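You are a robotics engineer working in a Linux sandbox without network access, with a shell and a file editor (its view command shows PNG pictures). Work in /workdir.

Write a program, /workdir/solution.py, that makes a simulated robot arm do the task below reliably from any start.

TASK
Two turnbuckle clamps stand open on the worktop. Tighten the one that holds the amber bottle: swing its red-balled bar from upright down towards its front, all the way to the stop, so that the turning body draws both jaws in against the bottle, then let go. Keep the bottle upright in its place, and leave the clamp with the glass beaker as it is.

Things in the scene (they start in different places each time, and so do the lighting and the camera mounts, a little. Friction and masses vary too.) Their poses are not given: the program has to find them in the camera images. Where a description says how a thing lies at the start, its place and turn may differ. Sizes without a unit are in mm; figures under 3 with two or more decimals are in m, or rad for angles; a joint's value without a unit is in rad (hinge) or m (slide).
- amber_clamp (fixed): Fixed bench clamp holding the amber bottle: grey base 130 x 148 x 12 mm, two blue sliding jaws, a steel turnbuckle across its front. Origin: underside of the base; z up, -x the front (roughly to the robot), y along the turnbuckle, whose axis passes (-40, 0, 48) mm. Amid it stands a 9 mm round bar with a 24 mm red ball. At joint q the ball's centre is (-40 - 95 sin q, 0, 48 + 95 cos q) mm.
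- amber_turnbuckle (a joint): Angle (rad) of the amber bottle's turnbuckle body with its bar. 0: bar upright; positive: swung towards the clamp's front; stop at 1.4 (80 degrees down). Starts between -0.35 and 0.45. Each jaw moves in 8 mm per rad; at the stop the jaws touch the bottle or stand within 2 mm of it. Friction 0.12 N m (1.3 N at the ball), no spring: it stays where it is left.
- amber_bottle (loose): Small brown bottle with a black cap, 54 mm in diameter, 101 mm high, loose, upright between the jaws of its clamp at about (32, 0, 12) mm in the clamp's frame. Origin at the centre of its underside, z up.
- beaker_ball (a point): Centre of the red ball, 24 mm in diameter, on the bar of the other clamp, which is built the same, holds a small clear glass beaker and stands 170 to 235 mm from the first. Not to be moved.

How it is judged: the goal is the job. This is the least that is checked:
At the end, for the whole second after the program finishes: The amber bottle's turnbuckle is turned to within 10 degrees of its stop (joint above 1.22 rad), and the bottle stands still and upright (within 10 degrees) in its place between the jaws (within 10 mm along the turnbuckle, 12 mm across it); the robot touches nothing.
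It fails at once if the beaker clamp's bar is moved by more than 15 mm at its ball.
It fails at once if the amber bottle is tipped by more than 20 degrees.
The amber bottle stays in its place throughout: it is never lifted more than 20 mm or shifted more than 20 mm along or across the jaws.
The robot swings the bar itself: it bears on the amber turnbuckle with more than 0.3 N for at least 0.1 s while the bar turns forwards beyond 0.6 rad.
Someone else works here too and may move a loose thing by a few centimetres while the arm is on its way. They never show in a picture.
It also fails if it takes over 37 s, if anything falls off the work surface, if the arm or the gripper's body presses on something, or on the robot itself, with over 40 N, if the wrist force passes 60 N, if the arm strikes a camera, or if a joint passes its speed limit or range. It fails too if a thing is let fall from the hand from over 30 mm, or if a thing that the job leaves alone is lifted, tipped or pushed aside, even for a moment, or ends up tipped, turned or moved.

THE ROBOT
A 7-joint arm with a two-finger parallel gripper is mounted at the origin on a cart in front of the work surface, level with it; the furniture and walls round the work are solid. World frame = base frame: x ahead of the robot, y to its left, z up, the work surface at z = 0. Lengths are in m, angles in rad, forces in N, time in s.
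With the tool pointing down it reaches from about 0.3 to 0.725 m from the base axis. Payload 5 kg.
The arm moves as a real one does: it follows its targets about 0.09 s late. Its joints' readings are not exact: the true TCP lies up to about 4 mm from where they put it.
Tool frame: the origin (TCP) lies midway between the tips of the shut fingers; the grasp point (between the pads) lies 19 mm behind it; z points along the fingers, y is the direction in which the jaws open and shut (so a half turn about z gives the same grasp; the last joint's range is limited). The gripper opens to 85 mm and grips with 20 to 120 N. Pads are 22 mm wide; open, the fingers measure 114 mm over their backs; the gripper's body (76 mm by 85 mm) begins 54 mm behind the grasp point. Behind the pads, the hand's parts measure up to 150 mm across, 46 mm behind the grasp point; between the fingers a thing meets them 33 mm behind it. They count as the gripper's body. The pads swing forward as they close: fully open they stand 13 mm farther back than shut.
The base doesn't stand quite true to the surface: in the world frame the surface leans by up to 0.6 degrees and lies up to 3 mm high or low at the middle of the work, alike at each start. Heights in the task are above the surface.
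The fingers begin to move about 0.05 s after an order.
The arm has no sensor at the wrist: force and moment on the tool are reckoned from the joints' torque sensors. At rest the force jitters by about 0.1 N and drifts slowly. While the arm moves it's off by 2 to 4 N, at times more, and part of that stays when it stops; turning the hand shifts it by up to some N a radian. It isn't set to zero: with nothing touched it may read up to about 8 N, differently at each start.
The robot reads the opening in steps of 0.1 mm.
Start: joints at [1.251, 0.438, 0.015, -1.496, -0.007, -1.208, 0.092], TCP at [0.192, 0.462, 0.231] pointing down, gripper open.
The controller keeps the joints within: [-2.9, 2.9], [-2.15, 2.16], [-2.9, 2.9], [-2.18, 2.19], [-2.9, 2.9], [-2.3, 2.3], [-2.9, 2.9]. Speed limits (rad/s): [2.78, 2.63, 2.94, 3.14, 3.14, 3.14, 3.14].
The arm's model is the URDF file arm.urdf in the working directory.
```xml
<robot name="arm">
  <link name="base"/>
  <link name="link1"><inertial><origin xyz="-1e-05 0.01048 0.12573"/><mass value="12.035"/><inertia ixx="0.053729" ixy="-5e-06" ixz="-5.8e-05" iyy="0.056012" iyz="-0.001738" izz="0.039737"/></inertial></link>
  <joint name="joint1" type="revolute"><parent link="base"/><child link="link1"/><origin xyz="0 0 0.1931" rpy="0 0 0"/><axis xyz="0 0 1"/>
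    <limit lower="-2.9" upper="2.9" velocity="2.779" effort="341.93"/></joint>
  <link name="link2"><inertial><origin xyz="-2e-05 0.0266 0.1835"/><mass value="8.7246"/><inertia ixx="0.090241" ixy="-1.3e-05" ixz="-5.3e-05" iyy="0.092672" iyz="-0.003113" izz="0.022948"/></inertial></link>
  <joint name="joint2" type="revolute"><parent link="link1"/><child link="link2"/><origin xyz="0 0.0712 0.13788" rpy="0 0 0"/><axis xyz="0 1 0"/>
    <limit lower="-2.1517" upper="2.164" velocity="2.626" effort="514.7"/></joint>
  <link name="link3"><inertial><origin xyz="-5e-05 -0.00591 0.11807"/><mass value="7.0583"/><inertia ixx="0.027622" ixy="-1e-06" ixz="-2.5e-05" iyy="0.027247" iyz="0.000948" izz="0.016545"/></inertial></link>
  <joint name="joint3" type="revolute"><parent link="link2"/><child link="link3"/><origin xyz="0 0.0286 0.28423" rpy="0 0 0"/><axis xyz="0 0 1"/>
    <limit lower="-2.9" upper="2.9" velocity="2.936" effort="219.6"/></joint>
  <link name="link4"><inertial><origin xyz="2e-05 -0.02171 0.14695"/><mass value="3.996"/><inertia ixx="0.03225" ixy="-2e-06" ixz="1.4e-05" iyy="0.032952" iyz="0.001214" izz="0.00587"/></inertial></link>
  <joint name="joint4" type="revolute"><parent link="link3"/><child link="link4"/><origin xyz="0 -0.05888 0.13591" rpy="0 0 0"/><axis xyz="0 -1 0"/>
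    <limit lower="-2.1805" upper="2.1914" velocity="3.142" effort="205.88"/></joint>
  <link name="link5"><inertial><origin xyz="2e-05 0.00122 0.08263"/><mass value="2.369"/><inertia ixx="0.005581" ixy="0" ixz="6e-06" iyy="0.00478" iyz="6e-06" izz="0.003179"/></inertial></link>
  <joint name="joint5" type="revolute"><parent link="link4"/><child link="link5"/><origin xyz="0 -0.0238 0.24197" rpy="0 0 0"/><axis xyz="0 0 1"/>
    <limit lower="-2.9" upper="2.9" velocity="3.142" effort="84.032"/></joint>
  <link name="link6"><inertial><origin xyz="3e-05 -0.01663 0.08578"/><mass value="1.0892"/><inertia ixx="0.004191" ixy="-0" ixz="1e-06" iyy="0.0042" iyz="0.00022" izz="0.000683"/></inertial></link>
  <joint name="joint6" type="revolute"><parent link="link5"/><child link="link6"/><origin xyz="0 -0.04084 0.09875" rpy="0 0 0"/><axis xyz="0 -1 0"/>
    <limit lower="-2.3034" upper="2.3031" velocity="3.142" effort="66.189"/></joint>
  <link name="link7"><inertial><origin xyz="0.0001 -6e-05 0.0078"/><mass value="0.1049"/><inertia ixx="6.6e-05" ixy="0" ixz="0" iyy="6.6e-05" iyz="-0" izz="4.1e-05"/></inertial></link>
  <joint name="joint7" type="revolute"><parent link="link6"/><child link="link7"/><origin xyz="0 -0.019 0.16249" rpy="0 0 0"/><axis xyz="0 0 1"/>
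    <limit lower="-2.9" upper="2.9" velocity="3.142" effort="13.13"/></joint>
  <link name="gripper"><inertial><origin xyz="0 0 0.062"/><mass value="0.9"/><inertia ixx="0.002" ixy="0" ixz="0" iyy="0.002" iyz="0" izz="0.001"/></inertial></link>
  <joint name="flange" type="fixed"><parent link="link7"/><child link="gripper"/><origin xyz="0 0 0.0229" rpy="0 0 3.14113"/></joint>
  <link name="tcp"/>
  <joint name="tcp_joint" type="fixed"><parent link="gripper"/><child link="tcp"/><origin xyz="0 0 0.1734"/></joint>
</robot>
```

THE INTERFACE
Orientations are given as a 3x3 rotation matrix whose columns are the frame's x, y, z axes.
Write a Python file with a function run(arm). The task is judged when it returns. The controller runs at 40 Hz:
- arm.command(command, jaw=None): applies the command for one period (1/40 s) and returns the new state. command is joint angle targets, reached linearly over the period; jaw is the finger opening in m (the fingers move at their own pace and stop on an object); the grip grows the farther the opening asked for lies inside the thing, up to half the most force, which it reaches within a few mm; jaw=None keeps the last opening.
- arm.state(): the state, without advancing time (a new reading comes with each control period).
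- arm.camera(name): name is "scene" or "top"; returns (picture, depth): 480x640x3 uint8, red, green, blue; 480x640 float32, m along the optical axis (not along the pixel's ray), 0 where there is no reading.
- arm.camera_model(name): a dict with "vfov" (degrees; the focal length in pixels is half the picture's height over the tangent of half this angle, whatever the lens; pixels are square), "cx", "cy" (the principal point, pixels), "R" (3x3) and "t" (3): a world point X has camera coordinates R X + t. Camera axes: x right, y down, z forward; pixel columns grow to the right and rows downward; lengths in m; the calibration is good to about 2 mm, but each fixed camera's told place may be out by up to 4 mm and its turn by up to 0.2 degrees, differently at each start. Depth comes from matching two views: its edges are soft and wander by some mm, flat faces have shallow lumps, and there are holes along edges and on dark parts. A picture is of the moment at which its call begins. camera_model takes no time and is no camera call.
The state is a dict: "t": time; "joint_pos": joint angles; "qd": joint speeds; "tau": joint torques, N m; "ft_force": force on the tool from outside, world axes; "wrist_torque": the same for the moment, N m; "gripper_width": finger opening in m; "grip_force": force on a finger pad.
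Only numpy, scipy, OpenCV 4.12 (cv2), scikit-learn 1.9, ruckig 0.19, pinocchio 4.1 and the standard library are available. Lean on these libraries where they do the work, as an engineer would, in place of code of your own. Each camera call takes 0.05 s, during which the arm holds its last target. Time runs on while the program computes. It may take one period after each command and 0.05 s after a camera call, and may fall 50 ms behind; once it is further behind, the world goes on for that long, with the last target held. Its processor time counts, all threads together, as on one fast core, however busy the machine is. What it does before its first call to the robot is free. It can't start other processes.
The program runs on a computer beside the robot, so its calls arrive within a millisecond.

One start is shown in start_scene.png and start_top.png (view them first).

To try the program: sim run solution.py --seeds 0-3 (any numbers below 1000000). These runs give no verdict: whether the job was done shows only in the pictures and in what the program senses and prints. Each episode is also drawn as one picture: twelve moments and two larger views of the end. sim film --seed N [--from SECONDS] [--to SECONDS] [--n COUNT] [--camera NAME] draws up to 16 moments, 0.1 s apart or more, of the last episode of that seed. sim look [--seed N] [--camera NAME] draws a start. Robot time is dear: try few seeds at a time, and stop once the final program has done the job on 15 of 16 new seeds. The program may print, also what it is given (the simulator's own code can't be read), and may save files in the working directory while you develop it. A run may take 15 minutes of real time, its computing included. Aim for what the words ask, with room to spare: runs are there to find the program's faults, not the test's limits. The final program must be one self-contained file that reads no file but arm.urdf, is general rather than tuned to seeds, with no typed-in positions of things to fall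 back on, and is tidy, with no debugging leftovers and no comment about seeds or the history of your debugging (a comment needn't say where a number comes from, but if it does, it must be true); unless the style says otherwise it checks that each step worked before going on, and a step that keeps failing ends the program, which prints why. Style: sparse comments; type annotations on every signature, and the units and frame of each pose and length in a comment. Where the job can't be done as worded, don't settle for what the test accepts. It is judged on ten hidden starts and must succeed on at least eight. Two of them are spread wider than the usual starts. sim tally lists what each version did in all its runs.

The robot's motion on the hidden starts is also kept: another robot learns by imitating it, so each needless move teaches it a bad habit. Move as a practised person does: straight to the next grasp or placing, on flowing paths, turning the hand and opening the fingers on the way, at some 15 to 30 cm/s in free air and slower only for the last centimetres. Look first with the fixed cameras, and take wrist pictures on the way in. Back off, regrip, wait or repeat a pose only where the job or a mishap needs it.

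View /workdir/start_scene.png

View /workdir/start_top.png

```bash
cd /workdir; ls -la; sim --help; nproc; python -V
```

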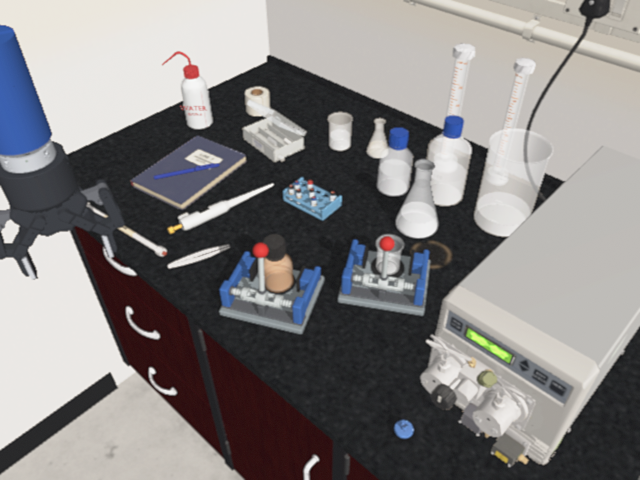

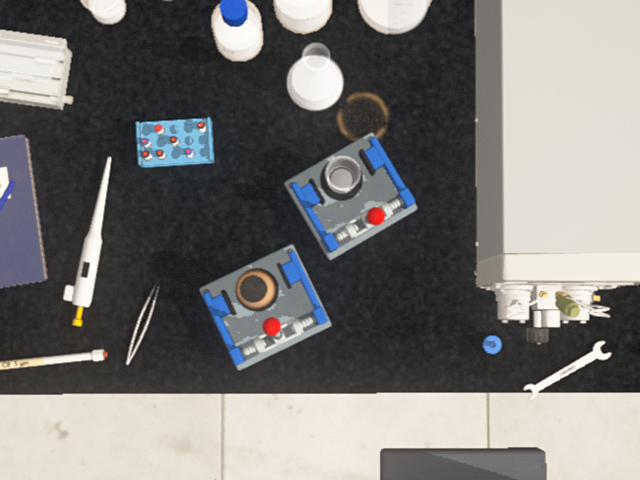

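```text
total 860
drwxr-xr-x  3 agent agent   4096 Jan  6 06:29 .
drwxr-xr-x 23 root  root    4096 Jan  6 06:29 ..
-rw-r--r--  1 agent agent   3484 Jan  1  1970 arm.urdf
drwxr-xr-x  2 agent agent   4096 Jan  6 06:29 pics
-rw-r--r--  1 agent agent 385028 Jan  1  1970 start_scene.png
-rw-r--r--  1 agent agent 471974 Jan  1  1970 start_top.png
usage: sim [-h] {run,look,film,tally} ...

positional arguments:
  {run,look,film,tally}

options:
  -h, --help            show this help message and exit
4
Python 3.13.15
```

```bash
cd /workdir; sim run --help; sim look --help; sim film --help; ls pics
mkdir -p data
cat > grab.py <<'E'
import numpy as np, pickle, os, glob
def run(arm):
    d={'state':arm.state()}
    for n in ('top','scene'):
        d[n]=arm.camera(n); d[n+'_m']=arm.camera_model(n)
    print(d['state'], d['top_m'], d['scene_m'])
    import time
    pickle.dump(d,open('data/%d.pkl'%time.time_ns(),'wb'))
E
sim run grab.py --seeds 0-3; ls data pics
```

```text
usage: sim run [-h] [--seeds SEEDS] [--film] program

positional arguments:
  program

options:
  -h, --help     show this help message and exit
  --seeds SEEDS
  --film
usage: sim look [-h] [--seed SEED] [--camera CAMERA]

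options:
  -h, --help       show this help message and exit
  --seed SEED
  --camera CAMERA
usage: sim film [-h] [--seed SEED] [--from START] [--to STOP] [--n N]
                [--camera CAMERA]

options:
  -h, --help       show this help message and exit
  --seed SEED
  --from START
  --to STOP
  --n N
  --camera CAMERA
seed 0: ran (1.4 s)
  peaks (forces smoothed over 0.04 s; joint_speed as a share of its limit): {'wrist_N': 0.04, 'joint_speed': 0.0}
  printed:
    {'t': 0.0, 'joint_pos': array([ 1.25129246,  0.43813824,  0.01508657, -1.49680852, -0.00671829,
           -1.20800611,  0.0917062 ]), 'qd': array([-0.00234506, -0.00099801, -0.00197444,  0.000352  ,  0.00134465,
            0.00326145,  0.00040776]), 'tau': array([  0.72428149, -72.60158321,  -3.15631428,  25.93316825,
            -0.7875879 ,  -0.77284003,  -0.11214449]), 'ft_force': array([ 1.58324131,  1.82970033, -2.98735127]), 'wrist_torque': array([ 0.22074584, -0.38790507, -0.12291584]), 'grip_force': 0.0, 'gripper_width': 0.08541} {'vfov': 27.29480405850933, 'cx': 330.2676140767309, 'cy': 253.51427759991202, 'R': array([[ 4.09933312e-03, -9.99991046e-01,  1.05059595e-03],
           [-9.97207931e-01, -4.16625577e-03, -7.45585979e-02],
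           [ 7.45623074e-02, -7.42022080e-04, -9.97216081e-01]]), 't': array([0.34097708, 0.53769898, 1.38392571])} {'vfov': 45.04589948339948, 'cx': 317.9206428635292, 'cy': 248.3559806623986, 'R': array([[ 0.65816323, -0.75258189, -0.02101571],
           [-0.53540655, -0.44824514, -0.71583246],
           [ 0.52930236,  0.48238655, -0.69795575]]), 't': array([-0.09333155,  0.48642832,  0.56936129])}
seed 1: ran (1.4 s)
  peaks (forces smoothed over 0.04 s; joint_speed as a share of its limit): {'wrist_N': 0.04, 'joint_speed': 0.0}
  printed:
    {'t': 0.0, 'joint_pos': array([ 1.2512965 ,  0.43814194,  0.01508093, -1.49681254, -0.00671715,
           -1.20799543,  0.09169821]), 'qd': array([-0.00200222, -0.00012732,  0.00249859,  0.00238023,  0.00163894,
            0.00148183,  0.00107945]), 'tau': array([  0.83559587, -71.61792118,  -2.61974321,  27.14787906,
            -1.09547951,   0.56301777,  -0.1286861 ]), 'ft_force': array([-0.06272884, -2.60936551, -0.79366908]), 'wrist_torque': array([-0.1135421 ,  0.02988839, -0.12963767]), 'grip_force': 0.0, 'gripper_width': 0.08541} {'vfov': 27.29480405850933, 'cx': 330.2676140767309, 'cy': 253.51427759991202, 'R': array([[-0.01940383, -0.99979253,  0.00619505],
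           [-0.99856975,  0.0190706 , -0.04994756],
           [ 0.04981905, -0.00715536, -0.99873263]]), 't': array([0.3323695 , 0.49767727, 1.395881  ])} {'vfov': 45.04589948339948, 'cx': 317.9206428635292, 'cy': 248.3559806623986, 'R': array([[ 6.63652071e-01, -7.48041236e-01, -4.87336052e-04],
           [-5.16801456e-01, -4.58028063e-01, -7.23274877e-01],
           [ 5.40816220e-01,  4.80254726e-01, -6.90560073e-01]]), 't': array([-0.10496289,  0.50976372,  0.54976   ])}
seed 2: ran (1.4 s)
  peaks (forces smoothed over 0.04 s; joint_speed as a share of its limit): {'wrist_N': 0.04, 'joint_speed': 0.0}
  printed:
    {'t': 0.0, 'joint_pos': array([ 1.25130194,  0.43814208,  0.01508353, -1.4968089 , -0.00672154,
           -1.20799219,  0.09170091]), 'qd': array([ 0.00146094,  0.00080811,  0.00137226, -0.00135722,  0.00134952,
            0.00028556,  0.00035473]), 'tau': array([ 2.47075037e-01, -7.26035879e+01, -3.53707403e+00,  2.69274724e+01,
           -1.44584301e+00, -2.68127925e-02, -2.43829101e-02]), 'ft_force': array([-0.1292221 , -0.28309855, -2.79387947]), 'wrist_torque': array([ 0.11419799,  0.19139585, -0.02807942]), 'grip_force': 0.0, 'gripper_width': 0.08541} {'vfov': 27.29480405850933, 'cx': 330.2676140767309, 'cy': 253.51427759991202, 'R': array([[-0.02907181, -0.99956403, -0.00515543],
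           [-0.99705439,  0.02936427, -0.07085395],
           [ 0.07097445,  0.00308039, -0.99747338]]), 't': array([0.34567056, 0.5097442 , 1.40913564])} {'vfov': 45.04589948339948, 'cx': 317.9206428635292, 'cy': 248.3559806623986, 'R': array([[ 0.66787615, -0.7442543 ,  0.00519497],
           [-0.51862495, -0.47038537, -0.71397883],
           [ 0.53382545,  0.47415519, -0.70014802]]), 't': array([-0.11073079,  0.48642181,  0.58032767])}
seed 3: ran (1.4 s)
  peaks (forces smoothed over 0.04 s; joint_speed as a share of its limit): {'wrist_N': 0.04, 'joint_speed': 0.0}
  printed:
    {'t': 0.0, 'joint_pos': array([ 1.25129802,  0.43814136,  0.0150795 , -1.49680936, -0.00671171,
           -1.20799755,  0.09170218]), 'qd': array([ 2.37142413e-04,  1.27083096e-03, -4.95437918e-04, -8.11342873e-04,
            2.13652909e-04, -1.72430675e-03,  4.89862871e-05]), 'tau': array([ 6.68957698e-01, -7.06293848e+01, -2.94120952e+00,  2.52237962e+01,
           -7.69193252e-01, -2.94672904e-01, -1.84796809e-02]), 'ft_force': array([1.12663187, 0.56949034, 1.22640226]), 'wrist_torque': array([ 0.07373515, -0.1063984 , -0.03297394]), 'grip_force': 0.0, 'gripper_width': 0.08541} {'vfov': 27.29480405850933, 'cx': 330.2676140767309, 'cy': 253.51427759991202, 'R': array([[-0.01256889, -0.99990814, -0.00507233],
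           [-0.99825581,  0.01284043, -0.05762343],
           [ 0.05768327,  0.00433922, -0.9983255 ]]), 't': array([0.33838421, 0.51175682, 1.41003427])} {'vfov': 45.04589948339948, 'cx': 317.9206428635292, 'cy': 248.3559806623986, 'R': array([[ 0.69822109, -0.71554018,  0.02212584],
           [-0.48451468, -0.49508831, -0.72120253],
           [ 0.52700364,  0.49283853, -0.69237082]]), 't': array([-0.118567  ,  0.50099232,  0.56965102])}
4 run
data:
1799217000597890702.pkl
1799217000649958268.pkl
1799217000694387957.pkl
1799217001257950180.pkl

pics:
```

```bash
cd /workdir; for s in 4 5 6 7 8 9 10 11 12 13 14 15; do sim look --seed $s --camera top; done; sim look --seed 4; sim look --seed 4 --camera foo; ls pics
```

```text
picture: /workdir/pics/look_1.png
picture: /workdir/pics/look_2.png
picture: /workdir/pics/look_3.png
picture: /workdir/pics/look_4.png
picture: /workdir/pics/look_5.png
picture: /workdir/pics/look_6.png
picture: /workdir/pics/look_7.png
picture: /workdir/pics/look_8.png
picture: /workdir/pics/look_9.png
picture: /workdir/pics/look_10.png
picture: /workdir/pics/look_11.png
picture: /workdir/pics/look_12.png
picture: /workdir/pics/look_13.png
look_1.png
look_10.png
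look_11.png
look_12.png
look_13.png
look_2.png
look_3.png
look_4.png
look_5.png
look_6.png
look_7.png
look_8.png
look_9.png
refused: cameras: scene, top
```

```bash
cd /workdir; python -c "
import cv2,numpy as np
im=[cv2.imread(f'pics/look_{i}.png') for i in range(1,13)]
print(im[0].shape)
im=[cv2.resize(i,(480,360)) for i in im]
cv2.imwrite('m.png',np.vstack([np.hstack(im[i:i+4]) for i in (0,4,8)]))
import pickle,glob
rows=[]
for f in sorted(glob.glob('data/*.pkl'))[:2]:
    d=pickle.load(open(f,'rb'))
    r=[]
    for n in ('top','scene'):
        rgb,z=d[n];m=d[n+'_m'];f=240/np.tan(np.radians(m['vfov']/2))
        v,u=np.mgrid[:480,:640]
        P=(np.stack([(u-m['cx'])/f*z,(v-m['cy'])/f*z,z],-1)-m['t'])@m['R']
        h=cv2.applyColorMap(np.clip((P[...,2]+.02)/.2*255,0,255).astype('u1'),cv2.COLORMAP_TURBO);h[z==0]=0
        r+=[rgb[...,::-1],h]; print(-m['R'].T@m['t'])
    rows.append(np.hstack(r))
cv2.imwrite('m2.png',np.vstack([np.vstack([r[:,:1280],r[:,1280:]]) for r in rows[:1]]))
"
```

View /workdir/m.png

View /workdir/m2.png

```text
(480, 640, 3)
[0.43378195 0.3256635  1.43887875]
[ 0.02531596 -0.11754998  0.75835007]
[0.43387324 0.33279757 1.41691062]
[ 0.03578634 -0.10905532  0.74829045]
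```

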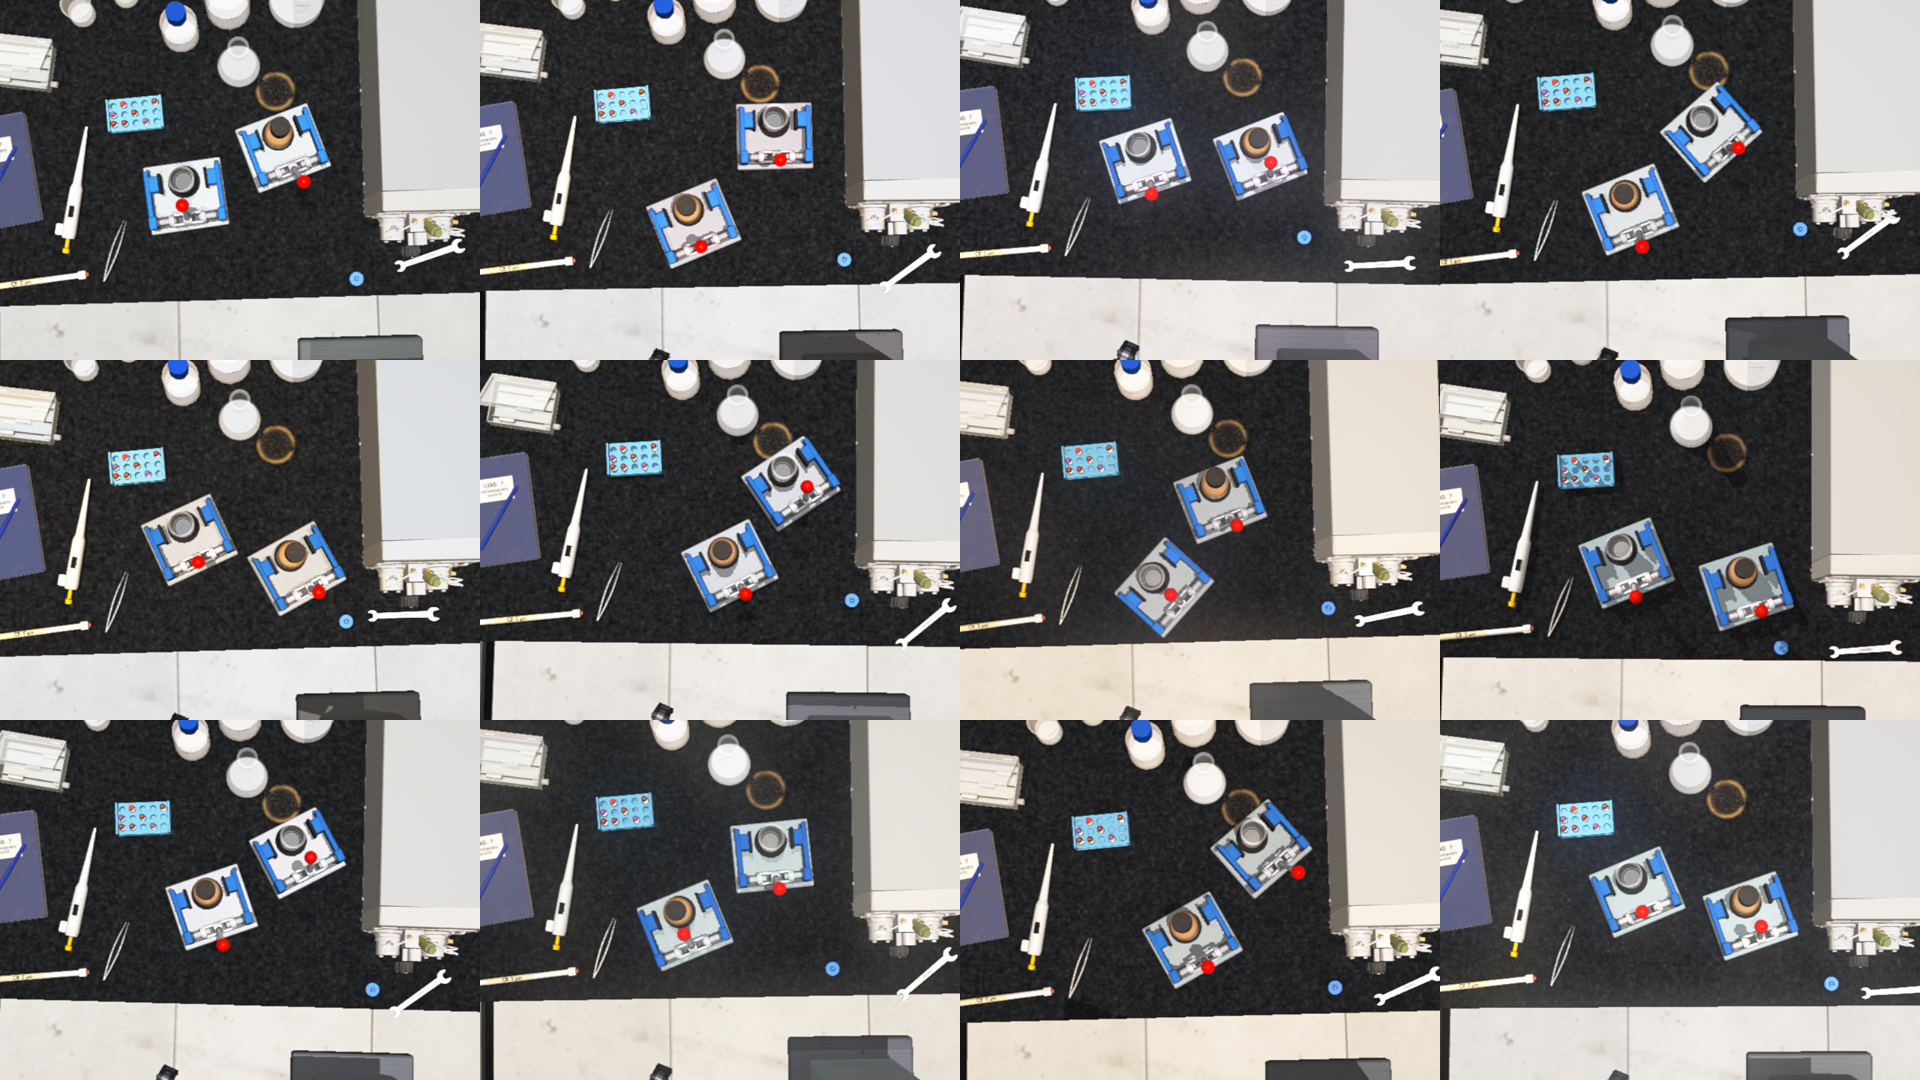

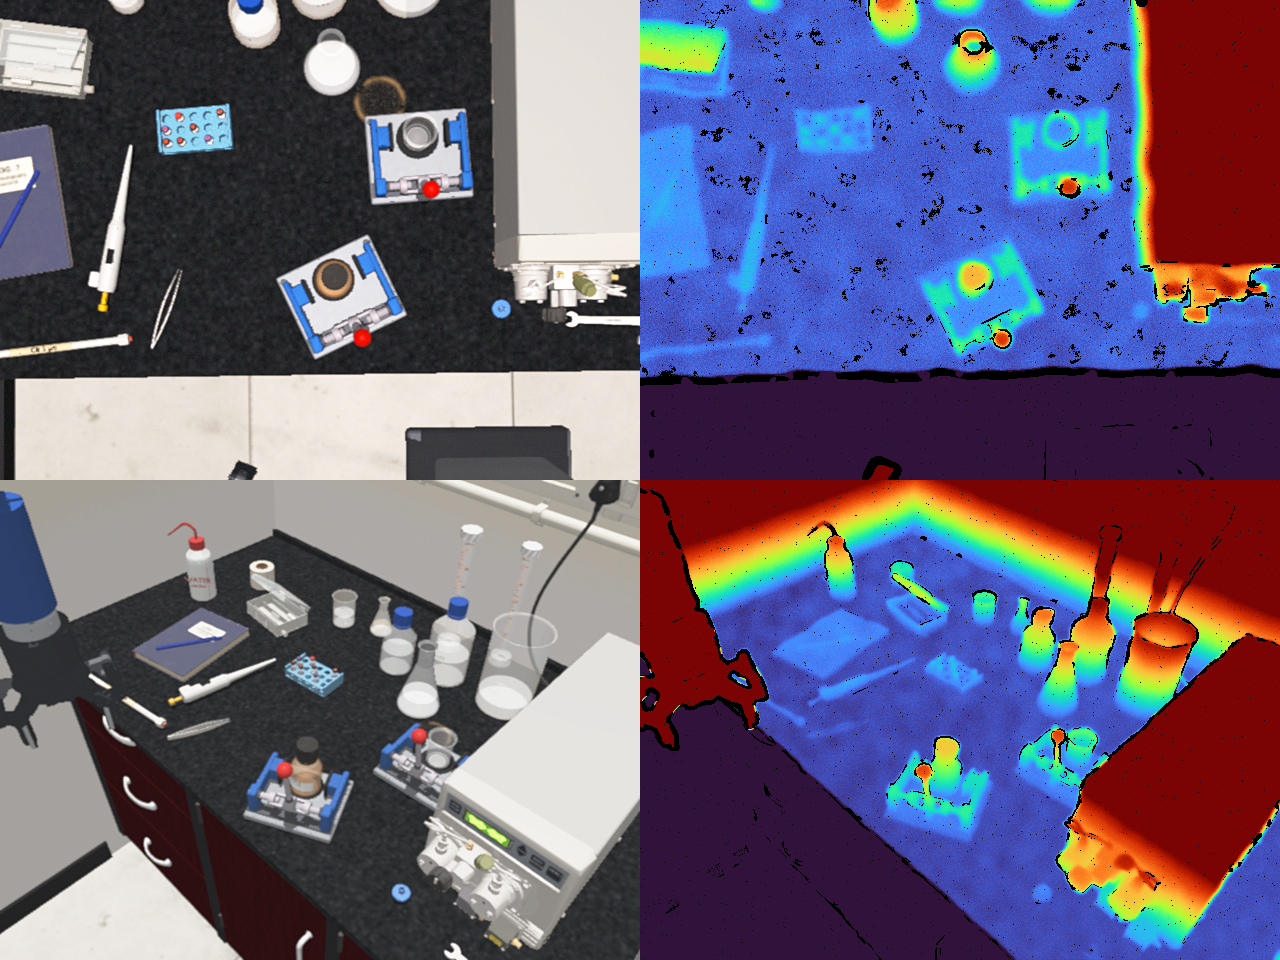

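```bash
cd /workdir; cat > v.py <<'E'
import cv2,numpy as np,pickle,glob
rows=[]
for f in sorted(glob.glob('data/*.pkl')):
    d=pickle.load(open(f,'rb'))
    rgb,z=d['top'];m=d['top_m'];f=240/np.tan(np.radians(m['vfov']/2))
    v,u=np.mgrid[:480,:640]
    P=(np.stack([(u-m['cx'])/f*z,(v-m['cy'])/f*z,z],-1)-m['t'])@m['R']
    I=P[(P[...,2]>.17)&(z>0)&(P[...,1]<.16)]
    print('instr',np.percentile(I,[0.1,1,50,99,99.9],axis=0).round(3).tolist())
    r=rgb.astype(int);red=((r[...,0]>2.2*r[...,1])&(r[...,0]>2.2*r[...,2])&(r[...,0]>80)).astype('u1')
    n,l,s,c=cv2.connectedComponentsWithStats(red)
    row=[]
    for i in range(1,n):
        if s[i,4]>100:
            x,y=c[i].astype(int);print(s[i],P[y,x])
            row.append(cv2.resize(rgb[y-110:y+50,x-90:x+70,::-1],None,fx=3,fy=3,interpolation=cv2.INTER_CUBIC))
            h=cv2.applyColorMap(np.clip((P[...,2])/.1*255,0,255).astype('u1'),cv2.COLORMAP_TURBO);h[z==0]=0
            row.append(cv2.resize(h[y-110:y+50,x-90:x+70],None,fx=3,fy=3,interpolation=cv2.INTER_NEAREST))
    rows.append(np.hstack(row))
cv2.imwrite('m.png',np.vstack(rows[:3]))
import pinocchio as pin
M=pin.buildModelFromUrdf('arm.urdf');D=M.createData();pin.framesForwardKinematics(M,D,d['state']['joint_pos']);print(D.oMf[M.getFrameId('tcp')])
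E
python v.py
```

View /workdir/m.png

```text
instr [[0.49, -0.063, 0.171], [0.493, -0.058, 0.178], [0.657, 0.021, 0.207], [0.82, 0.096, 0.214], [0.823, 0.099, 0.216]]
[422 180  18  18 241] [0.59178494 0.20011666 0.15630613]
[354 329  18  18 271] [0.39910946 0.29144891 0.15198223]
instr [[0.488, -0.064, 0.171], [0.491, -0.06, 0.178], [0.647, 0.025, 0.207], [0.802, 0.105, 0.213], [0.806, 0.107, 0.215]]
[396 151  17  18 240] [0.61643248 0.2280563  0.15625713]
[286 279  18  18 249] [0.45486574 0.37072088 0.15927111]
instr [[0.464, -0.041, 0.171], [0.495, -0.038, 0.176], [0.666, 0.034, 0.21], [0.839, 0.1, 0.216], [0.843, 0.102, 0.219]]
[409 219  18  18 246] [0.56003272 0.23261471 0.16285365]
[254 233  17  17 231] [0.54149892 0.43069868 0.15995721]
instr [[0.493, -0.073, 0.171], [0.496, -0.067, 0.178], [0.659, 0.019, 0.204], [0.82, 0.099, 0.21], [0.825, 0.102, 0.212]]
[417 202  17  18 245] [0.56357856 0.20434003 0.15377385]
[232 238  17  17 223] [0.52347144 0.44941643 0.15320222]
  R =
    0.384512      0.92312 -0.000500961
    0.923119    -0.384513  -0.00120434
 -0.00130438  6.36999e-07    -0.999999
  p = 0.192125 0.461209 0.230774
```

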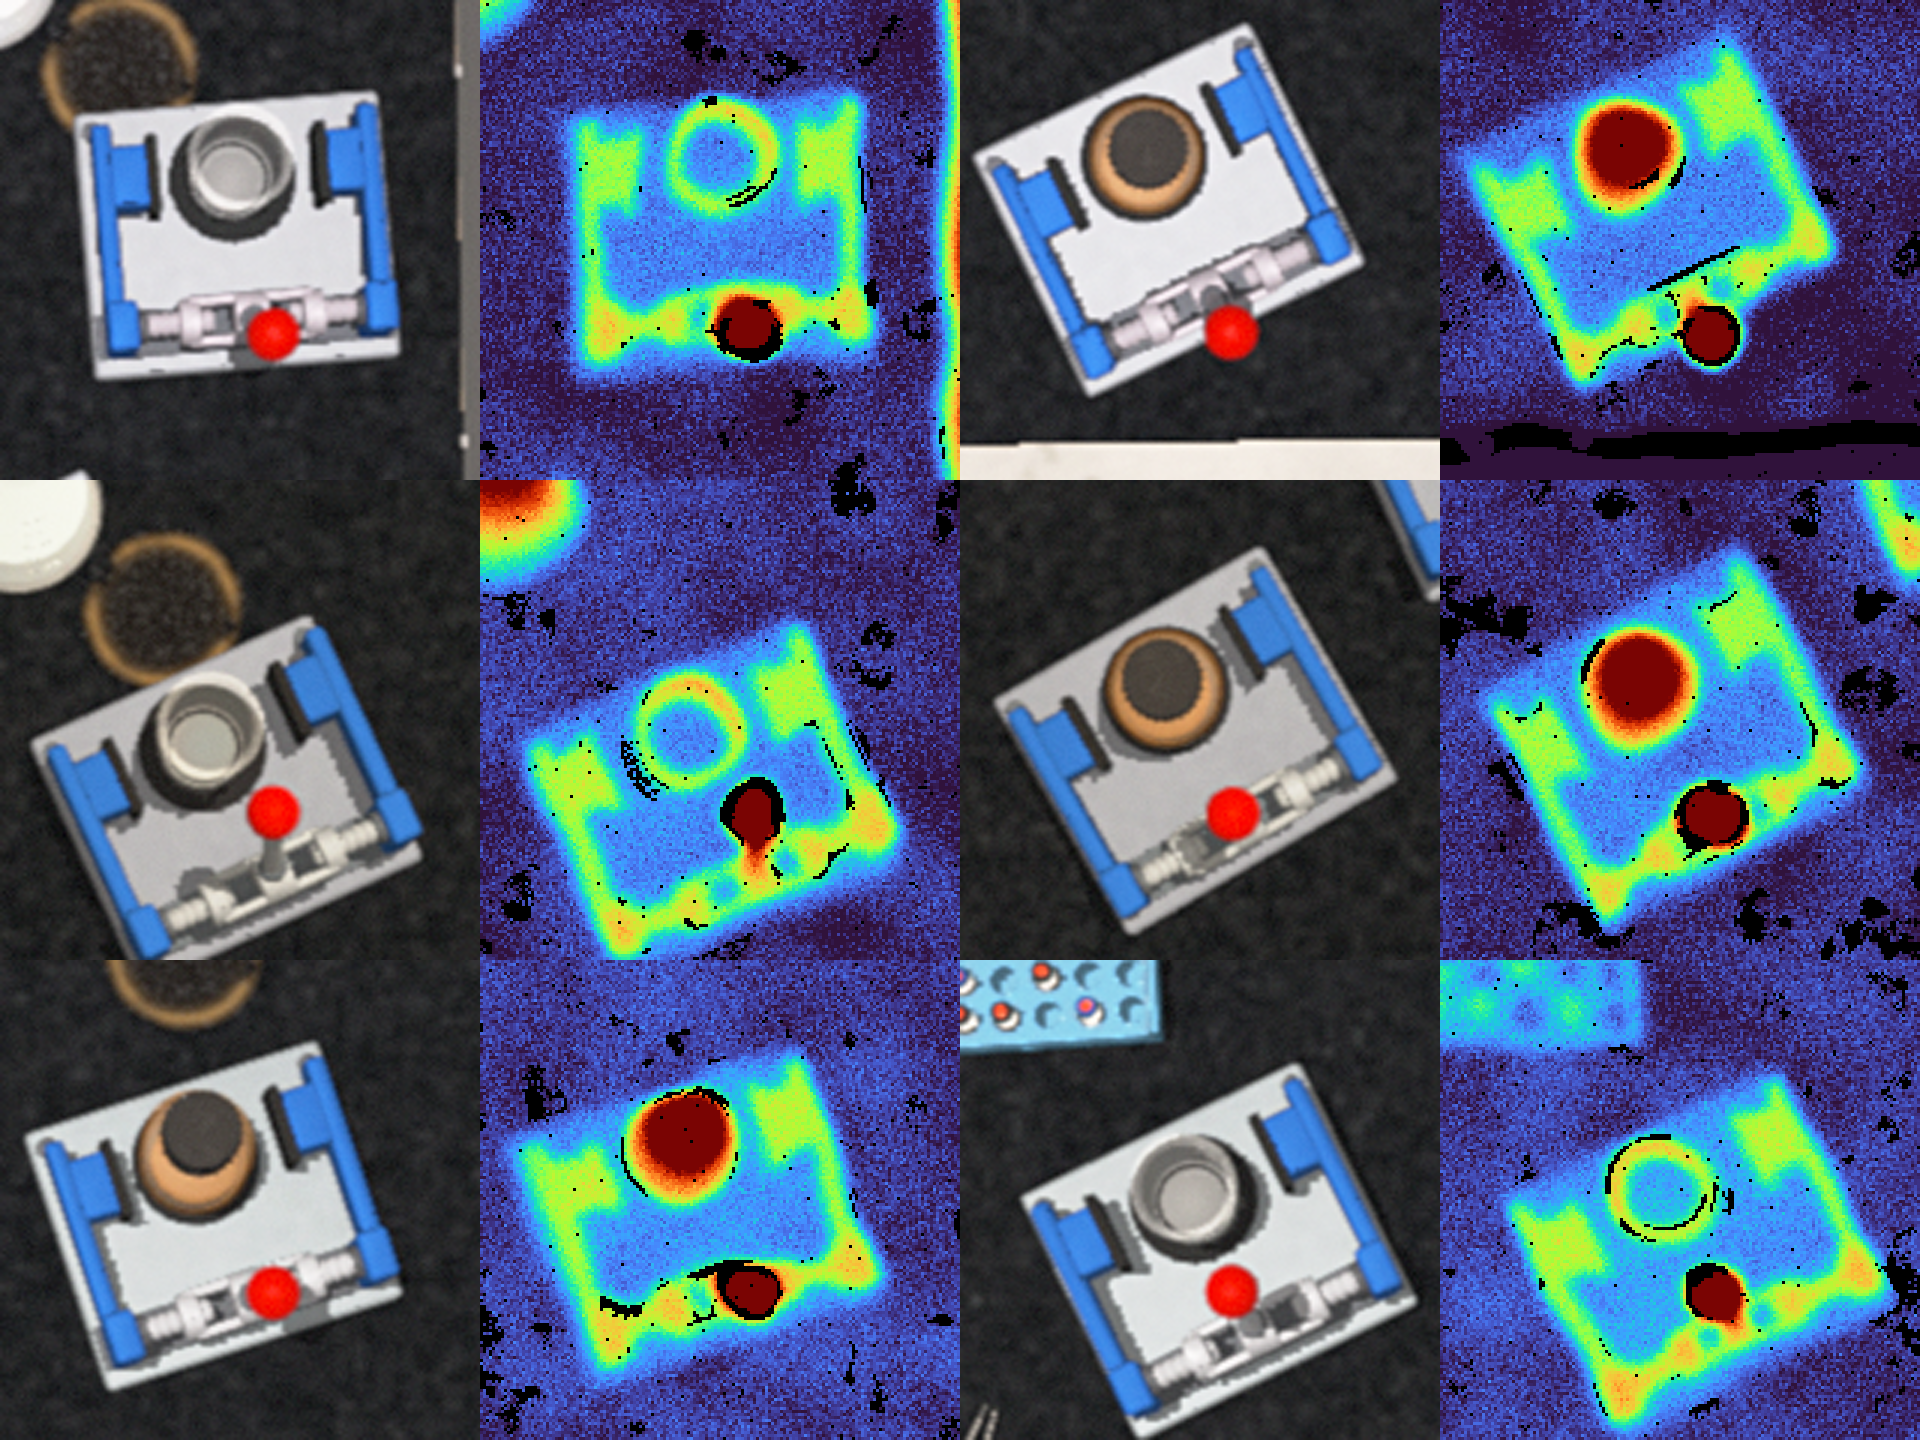

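```bash
cd /workdir; cat > perc.py <<'E'
"""Tighten the turnbuckle clamp that holds the amber bottle.

Units: m, rad, N, s. Frames: world (the arm's base), clamp (origin under the base, -x its front,
y along the turnbuckle, z up) and tool (origin at the TCP, z along the fingers, y across the jaws).
"""
from __future__ import annotations

from dataclasses import dataclass, replace
from typing import Any

import cv2
import numpy as np
import pinocchio as pin
from ruckig import InputParameter, Ruckig, Trajectory
from scipy.ndimage import map_coordinates
from scipy.optimize import minimize
from scipy.spatial import cKDTree
from scipy.spatial.transform import Rotation

Array = np.ndarray

BASE_HALF = np.array([0.065, 0.074])  # m, clamp x and y
BASE_TOP = 0.012  # m, clamp z
PIVOT = np.array([-0.040, 0.0, 0.048])  # m, clamp frame
BAR = 0.095  # m, pivot to ball centre
BALL_RADIUS = 0.012  # m
STOP = 1.4  # rad, bar angle
JAW_POINTS = np.array([[x, y, 0.05] for x in (-0.04, -0.02, 0.0, 0.02, 0.04)
                       for y in (-0.063, 0.063)])  # m, clamp frame, on the open jaws
BOTTLE_CAP = np.array([0.032, 0.0, 0.113])  # m, clamp frame, centre of the cap's top
BOTTLE_RADIUS = 0.027  # m


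class Failure(Exception):
    """A step did not work."""


def unit(v: Array) -> Array:
    return v / np.linalg.norm(v, axis=-1, keepdims=True)


def ball_in_clamp(angle: float | Array) -> Array:
    """Ball centre (m, clamp frame) at a bar angle (rad)."""
    return PIVOT + BAR * np.stack([-np.sin(angle), 0 * angle, np.cos(angle)], axis=-1)


@dataclass(frozen=True)
class Clamp:
    origin: Array  # m, world
    axes: Array  # rotation, clamp to world
    angle: float  # rad, the bar's

    def to_world(self, points: Array) -> Array:
        """Points (m, clamp frame) in the world frame."""
        return points @ self.axes.T + self.origin

    def to_local(self, points: Array) -> Array:
        """Points (m, world) in the clamp frame."""
        return (points - self.origin) @ self.axes

    def ball(self, angle: float) -> Array:
        """Ball centre (m, world) at a bar angle (rad)."""
        return self.to_world(ball_in_clamp(angle))

    def angle_of(self, ball: Array) -> float:
        """Bar angle (rad) for a ball centre (m, world)."""
        x, _, z = self.to_local(ball) - PIVOT
        return float(np.arctan2(-x, z))


class View:
    """One colour and depth picture from a fixed camera."""

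    def __init__(self, arm: Any, name: str) -> None:
        self.rgb, self.depth = arm.camera(name)  # depth: m along the optical axis
        model = arm.camera_model(name)
        self.rotation = np.asarray(model["R"])  # world to camera
        self.eye = -self.rotation.T @ np.asarray(model["t"])  # m, world
        self.focal = self.depth.shape[0] / 2 / np.tan(np.radians(model["vfov"]) / 2)  # px
        self.centre = np.array([model["cx"], model["cy"]])  # px
        self.hsv = cv2.cvtColor(self.rgb, cv2.COLOR_RGB2HSV)

    def rays(self, pixels: Array) -> Array:
        """World directions through pixels (column, row), scaled to unit depth."""
        xy = (pixels - self.centre) / self.focal
        return np.concatenate([xy, np.ones_like(xy[..., :1])], axis=-1) @ self.rotation

    def sample(self, image: Array, points: Array) -> Array:
        """The image's values where points (m, world) appear."""
        local = (points - self.eye) @ self.rotation.T
        pixels = local[..., :2] / local[..., 2:] * self.focal + self.centre
        return map_coordinates(image, [pixels[..., 1], pixels[..., 0]], order=1)

    def cloud(self, step: int) -> Array:
        """Points (m, world) at every step-th pixel that has a depth."""
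        rows, cols = (step * i for i in np.nonzero(self.depth[::step, ::step]))
        return self.eye + self.rays(np.stack([cols, rows], -1)) * self.depth[rows, cols, None]

    def colour(self, hue_from: int, hue_to: int, saturation: int) -> Array:
        """Mask (0 or 1) of a range of OpenCV hues."""
        return cv2.inRange(self.hsv, (hue_from, saturation, 50), (hue_to, 255, 255)) // 255

    def balls(self) -> list[Array]:
        """Centres (m, world) of the red balls that are in full view."""
        red = self.colour(0, 6, 150) | self.colour(172, 180, 150)
        count, labels, stats, centroids = cv2.connectedComponentsWithStats(red)
        found = []
        for i in range(1, count):
            col, row = np.round(centroids[i]).astype(int)
            patch = self.depth[max(row - 3, 0):row + 4, max(col - 3, 0):col + 4]
            if stats[i, cv2.CC_STAT_AREA] < 100 or not patch.any():
                continue
            ray = self.rays(centroids[i])
            depth = np.median(patch[patch > 0]) + 0.9 * BALL_RADIUS / np.linalg.norm(ray)
            disc = np.pi * (self.focal * BALL_RADIUS / depth) ** 2  # px²
            width, height = stats[i, 2:4]
            if 0.75 < stats[i, cv2.CC_STAT_AREA] / disc < 1.4 and 0.8 < width / height < 1.25:
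                found.append(self.eye + depth * ray)
        return found

    def worktop(self) -> Array:
        """(a, b, c) of the work surface z = a x + b y + c (m, world)."""
        points = self.cloud(6)
        terms = np.column_stack([points[:, :2], np.ones(len(points))])
        plane = np.zeros(3)
        for band in (0.015, 0.008, 0.005, 0.004):  # m
            near = np.abs(terms @ plane - points[:, 2]) < band
            plane = np.linalg.lstsq(terms[near], points[near, 2], rcond=None)[0]
        return plane


def base_outline(margin: float) -> Array:
    """Points (m, clamp frame) round the base's top edge, a margin (m) outside it."""
    along = np.linspace(-0.9, 0.9, 12)
    x, y = BASE_HALF
    sides = [[(s * (x + margin), t * y, BASE_TOP), (t * x, s * (y + margin), BASE_TOP)]
             for s in (-1, 1) for t in along]
    return np.reshape(sides, (-1, 3))


def fit_clamp(top: View, plane: Array, ball: Array) -> Clamp | None:
    """The clamp under a ball (m, world), from its blue jaws and its base's outline."""
    value = top.hsv[..., 2].astype(np.float32)
    dark = np.percentile(value[::4, ::4], 30)
    bright = cv2.GaussianBlur(np.clip((value - dark - 15) / 40, 0, 1), (0, 0), 1.0)
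    blue = cv2.GaussianBlur(top.colour(100, 120, 130).astype(np.float32), (0, 0), 2.0)
    up = unit(np.array([-plane[0], -plane[1], 1.0]))
    lean = Rotation.from_rotvec(np.cross([0, 0, 1], up))

    def on_ray(height: float | Array) -> Array:
        """Point (m, world) on the line of sight to the ball, at a height (m) above the worktop."""
        normal = np.array([-plane[0], -plane[1], 1.0])
        share = (height + plane[2] - normal @ top.eye) / (normal @ (ball - top.eye))
        return top.eye + np.multiply.outer(share, ball - top.eye)

    def contrast(inner: Array, outer: Array) -> Array:
        return top.sample(bright, inner).mean(-1) - top.sample(bright, outer).mean(-1)

    # Coarse: the ball fixes the clamp but for its yaw and the bar's angle.
    yaws = np.arctan2(ball[1], ball[0]) + np.radians(np.arange(-90, 91, 3))
    turns = (lean * Rotation.from_euler("z", yaws[:, None])).as_matrix()
    balls = ball_in_clamp(np.arcsin(np.linspace(-0.55, np.sin(STOP), 40)))
    origins = on_ray(balls[:, 2]) - balls @ turns.transpose(0, 2, 1)

    def placed(points: Array) -> Array:
        return origins[:, :, None] + (points @ turns.transpose(0, 2, 1))[:, None]

    score = contrast(placed(base_outline(-0.003)[::3]), placed(base_outline(0.004)[::3]))
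    score += top.sample(blue, placed(JAW_POINTS)).mean(-1)
    i, j = np.unravel_index(score.argmax(), score.shape)

    def posed(pose: Array) -> Clamp:
        """Clamp at (x, y, yaw) (m, m, rad; world)."""
        axes = (lean * Rotation.from_rotvec([0, 0, pose[2]])).as_matrix()
        return Clamp(np.array([*pose[:2], plane @ [*pose[:2], 1.0]]), axes, 0.0)

    inner, outer = base_outline(-0.0015), base_outline(0.0015)

    def cost(pose: Array) -> float:
        clamp = posed(pose)
        return -float(contrast(clamp.to_world(inner), clamp.to_world(outer)))

    guess = np.array([*origins[i, j, :2], yaws[i]])
    simplex = guess + np.vstack([np.zeros(3), np.diag([0.003, 0.003, 0.04])])
    fit = minimize(cost, guess, method="Nelder-Mead",
                   options={"initial_simplex": simplex, "xatol": 3e-4, "fatol": 1e-3})
    clamp = posed(fit.x)
    angle = clamp.angle_of(ball)
    for _ in range(2):
        ball = on_ray(ball_in_clamp(angle)[2])
        angle = clamp.angle_of(ball)
    if -fit.fun < 0.25 or np.linalg.norm(ball - clamp.ball(angle)) > 0.008:
        return None
    return replace(clamp, angle=angle)


def amber_share(top: View, clamp: Clamp) -> float:
    """How much of the bottle's place looks amber (0 to 1)."""
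    grid = np.mgrid[-1:1:15j, -1:1:15j].reshape(2, -1).T * BOTTLE_RADIUS
    shoulder = BOTTLE_CAP + np.column_stack([grid, np.full(len(grid), -0.035)])  # m, clamp frame
    return float(top.sample(top.colour(7, 22, 80).astype(np.float32), clamp.to_world(shoulder)).mean())


def cap_offset(top: View, clamp: Clamp) -> Array | None:
    """Offset (m, clamp x and y) of the bottle's cap from its place; None if no cap stands there."""
    offsets = clamp.to_local(top.cloud(2)) - BOTTLE_CAP
    cap = (np.abs(offsets[:, 2]) < 0.008) & (np.linalg.norm(offsets[:, :2], axis=1) < 0.04)
    return np.median(offsets[cap, :2], axis=0) if cap.sum() > 20 else None
E
cat > t.py <<'E'
import pickle,glob,time,sys
from perc import *
np.set_printoptions(precision=4,suppress=True)
class A:
    def __init__(s,d): s.d=d
    def camera(s,n): return s.d[n]
    def camera_model(s,n): return s.d[n+'_m']
if __name__=='__main__':
  ims=[]
  for f in sorted(glob.glob('data/*.pkl')):
    a=A(pickle.load(open(f,'rb')));t=time.time()
    top,sc=View(a,'top'),View(a,'scene');pl=top.worktop();print('plane',pl,sc.worktop(), pl@[.55,.3,1],sc.worktop()@[.55,.3,1])
    sb=sc.balls();im=top.rgb[...,::-1].copy()
    for b in top.balls():
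        c=fit_clamp(top,pl,b)
        s=min(sb,key=lambda x:np.linalg.norm(x-b))
        print(c.origin,np.degrees(np.arctan2(c.axes[1,0],c.axes[0,0])).round(1),round(c.angle,3),'res',(b-c.ball(c.angle))@c.axes*1e3,'scene',(s-c.ball(c.angle))*1e3,amber_share(top,c),cap_offset(top,c),'end',c.ball(1.4))
        L=(c.to_world(base_outline(0))-top.eye)@top.rotation.T;px=L[:,:2]/L[:,2:]*top.focal+top.centre
        for p in px: im[int(round(p[1])),int(round(p[0]))]=(0,255,0)
    print(time.time()-t);ims.append(cv2.resize(im[80:380,180:500],None,fx=2.5,fy=2.5))
  cv2.imwrite('m.png',np.vstack([np.hstack(ims[:2]),np.hstack(ims[2:4])]))
E
python t.py
```

View /workdir/m.png

```text
plane [ 0.0022 -0.0019  0.0017] [ 0.0068 -0.0011 -0.0073] 0.002380831081465384 -0.0038729641184768304
[0.6563 0.2022 0.0028] 3.9 0.255 res [ 0.1729 -0.2545 -1.524 ] scene [ 3.269   5.2617 -2.8809] 0.00953585933893919 None end [0.5229 0.1932 0.0667]
[0.4542 0.3172 0.0021] 25.0 0.233 res [-0.036  -0.2067 -0.9908] scene [ 3.2992  6.9948 -4.3219] 0.35375016927719116 [-0.0033 -0.0023] end [0.333  0.2608 0.0661]
0.06247520446777344
plane [0.0025 0.0052 0.0007] [ 0.0051  0.0033 -0.005 ] 0.0036572405538429953 -0.0011471184978564994
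[0.643  0.2374 0.0036] 23.5 -0.136 res [ 0.3515 -0.014  -3.7278] scene [ 4.6852 -4.5725 -3.3583] 0.0713285431265831 None end [0.5204 0.1837 0.0671]
[0.4916 0.3912 0.004 ] 29.2 0.025 res [ 0.0088  0.7655 -0.3754] scene [ 4.642  -3.2349 -2.8299] 0.35825181007385254 [-0.0053 -0.0015] end [0.3747 0.3258 0.0675]
0.05708050727844238
plane [0.0051 0.0016 0.0025] [ 0.0021  0.0043 -0.0012] 0.005815446219671932 0.0012459324092110426
[0.6113 0.2476 0.006 ] 18.3 0.134 res [-0.025  -0.2206  0.4   ] scene [-1.9108 -0.9849 -1.8936] 0.3080005347728729 [-0.006   0.0017] end [0.4841 0.2055 0.0695]
[0.5734 0.4469 0.0062] 26.5 -0.062 res [ 0.3055 -0.2383 -2.9666] scene [-2.5847  0.3302 -2.8393] 0.0 None end [0.4535 0.3872 0.0696]
0.04823589324951172
plane [ 0.0063  0.0033 -0.0055] [ 0.0063  0.0046 -0.0041] -0.0010573705659095234 0.0007475997120570989
[ 0.6254  0.2249 -0.0008] 19.5 0.254 res [-0.1199 -0.3183  1.7926] scene [-5.309   3.1936  4.0237] 0.3334059715270996 [-0.0066 -0.001 ] end [0.4991 0.18   0.0624]
[ 0.5654  0.4605 -0.0004] 14.3 0.018 res [ 0.1167 -0.3806 -1.2276] scene [-4.9178  2.1317  2.5948] 0.0 None end [0.4355 0.4272 0.0628]
0.049138545989990234
```

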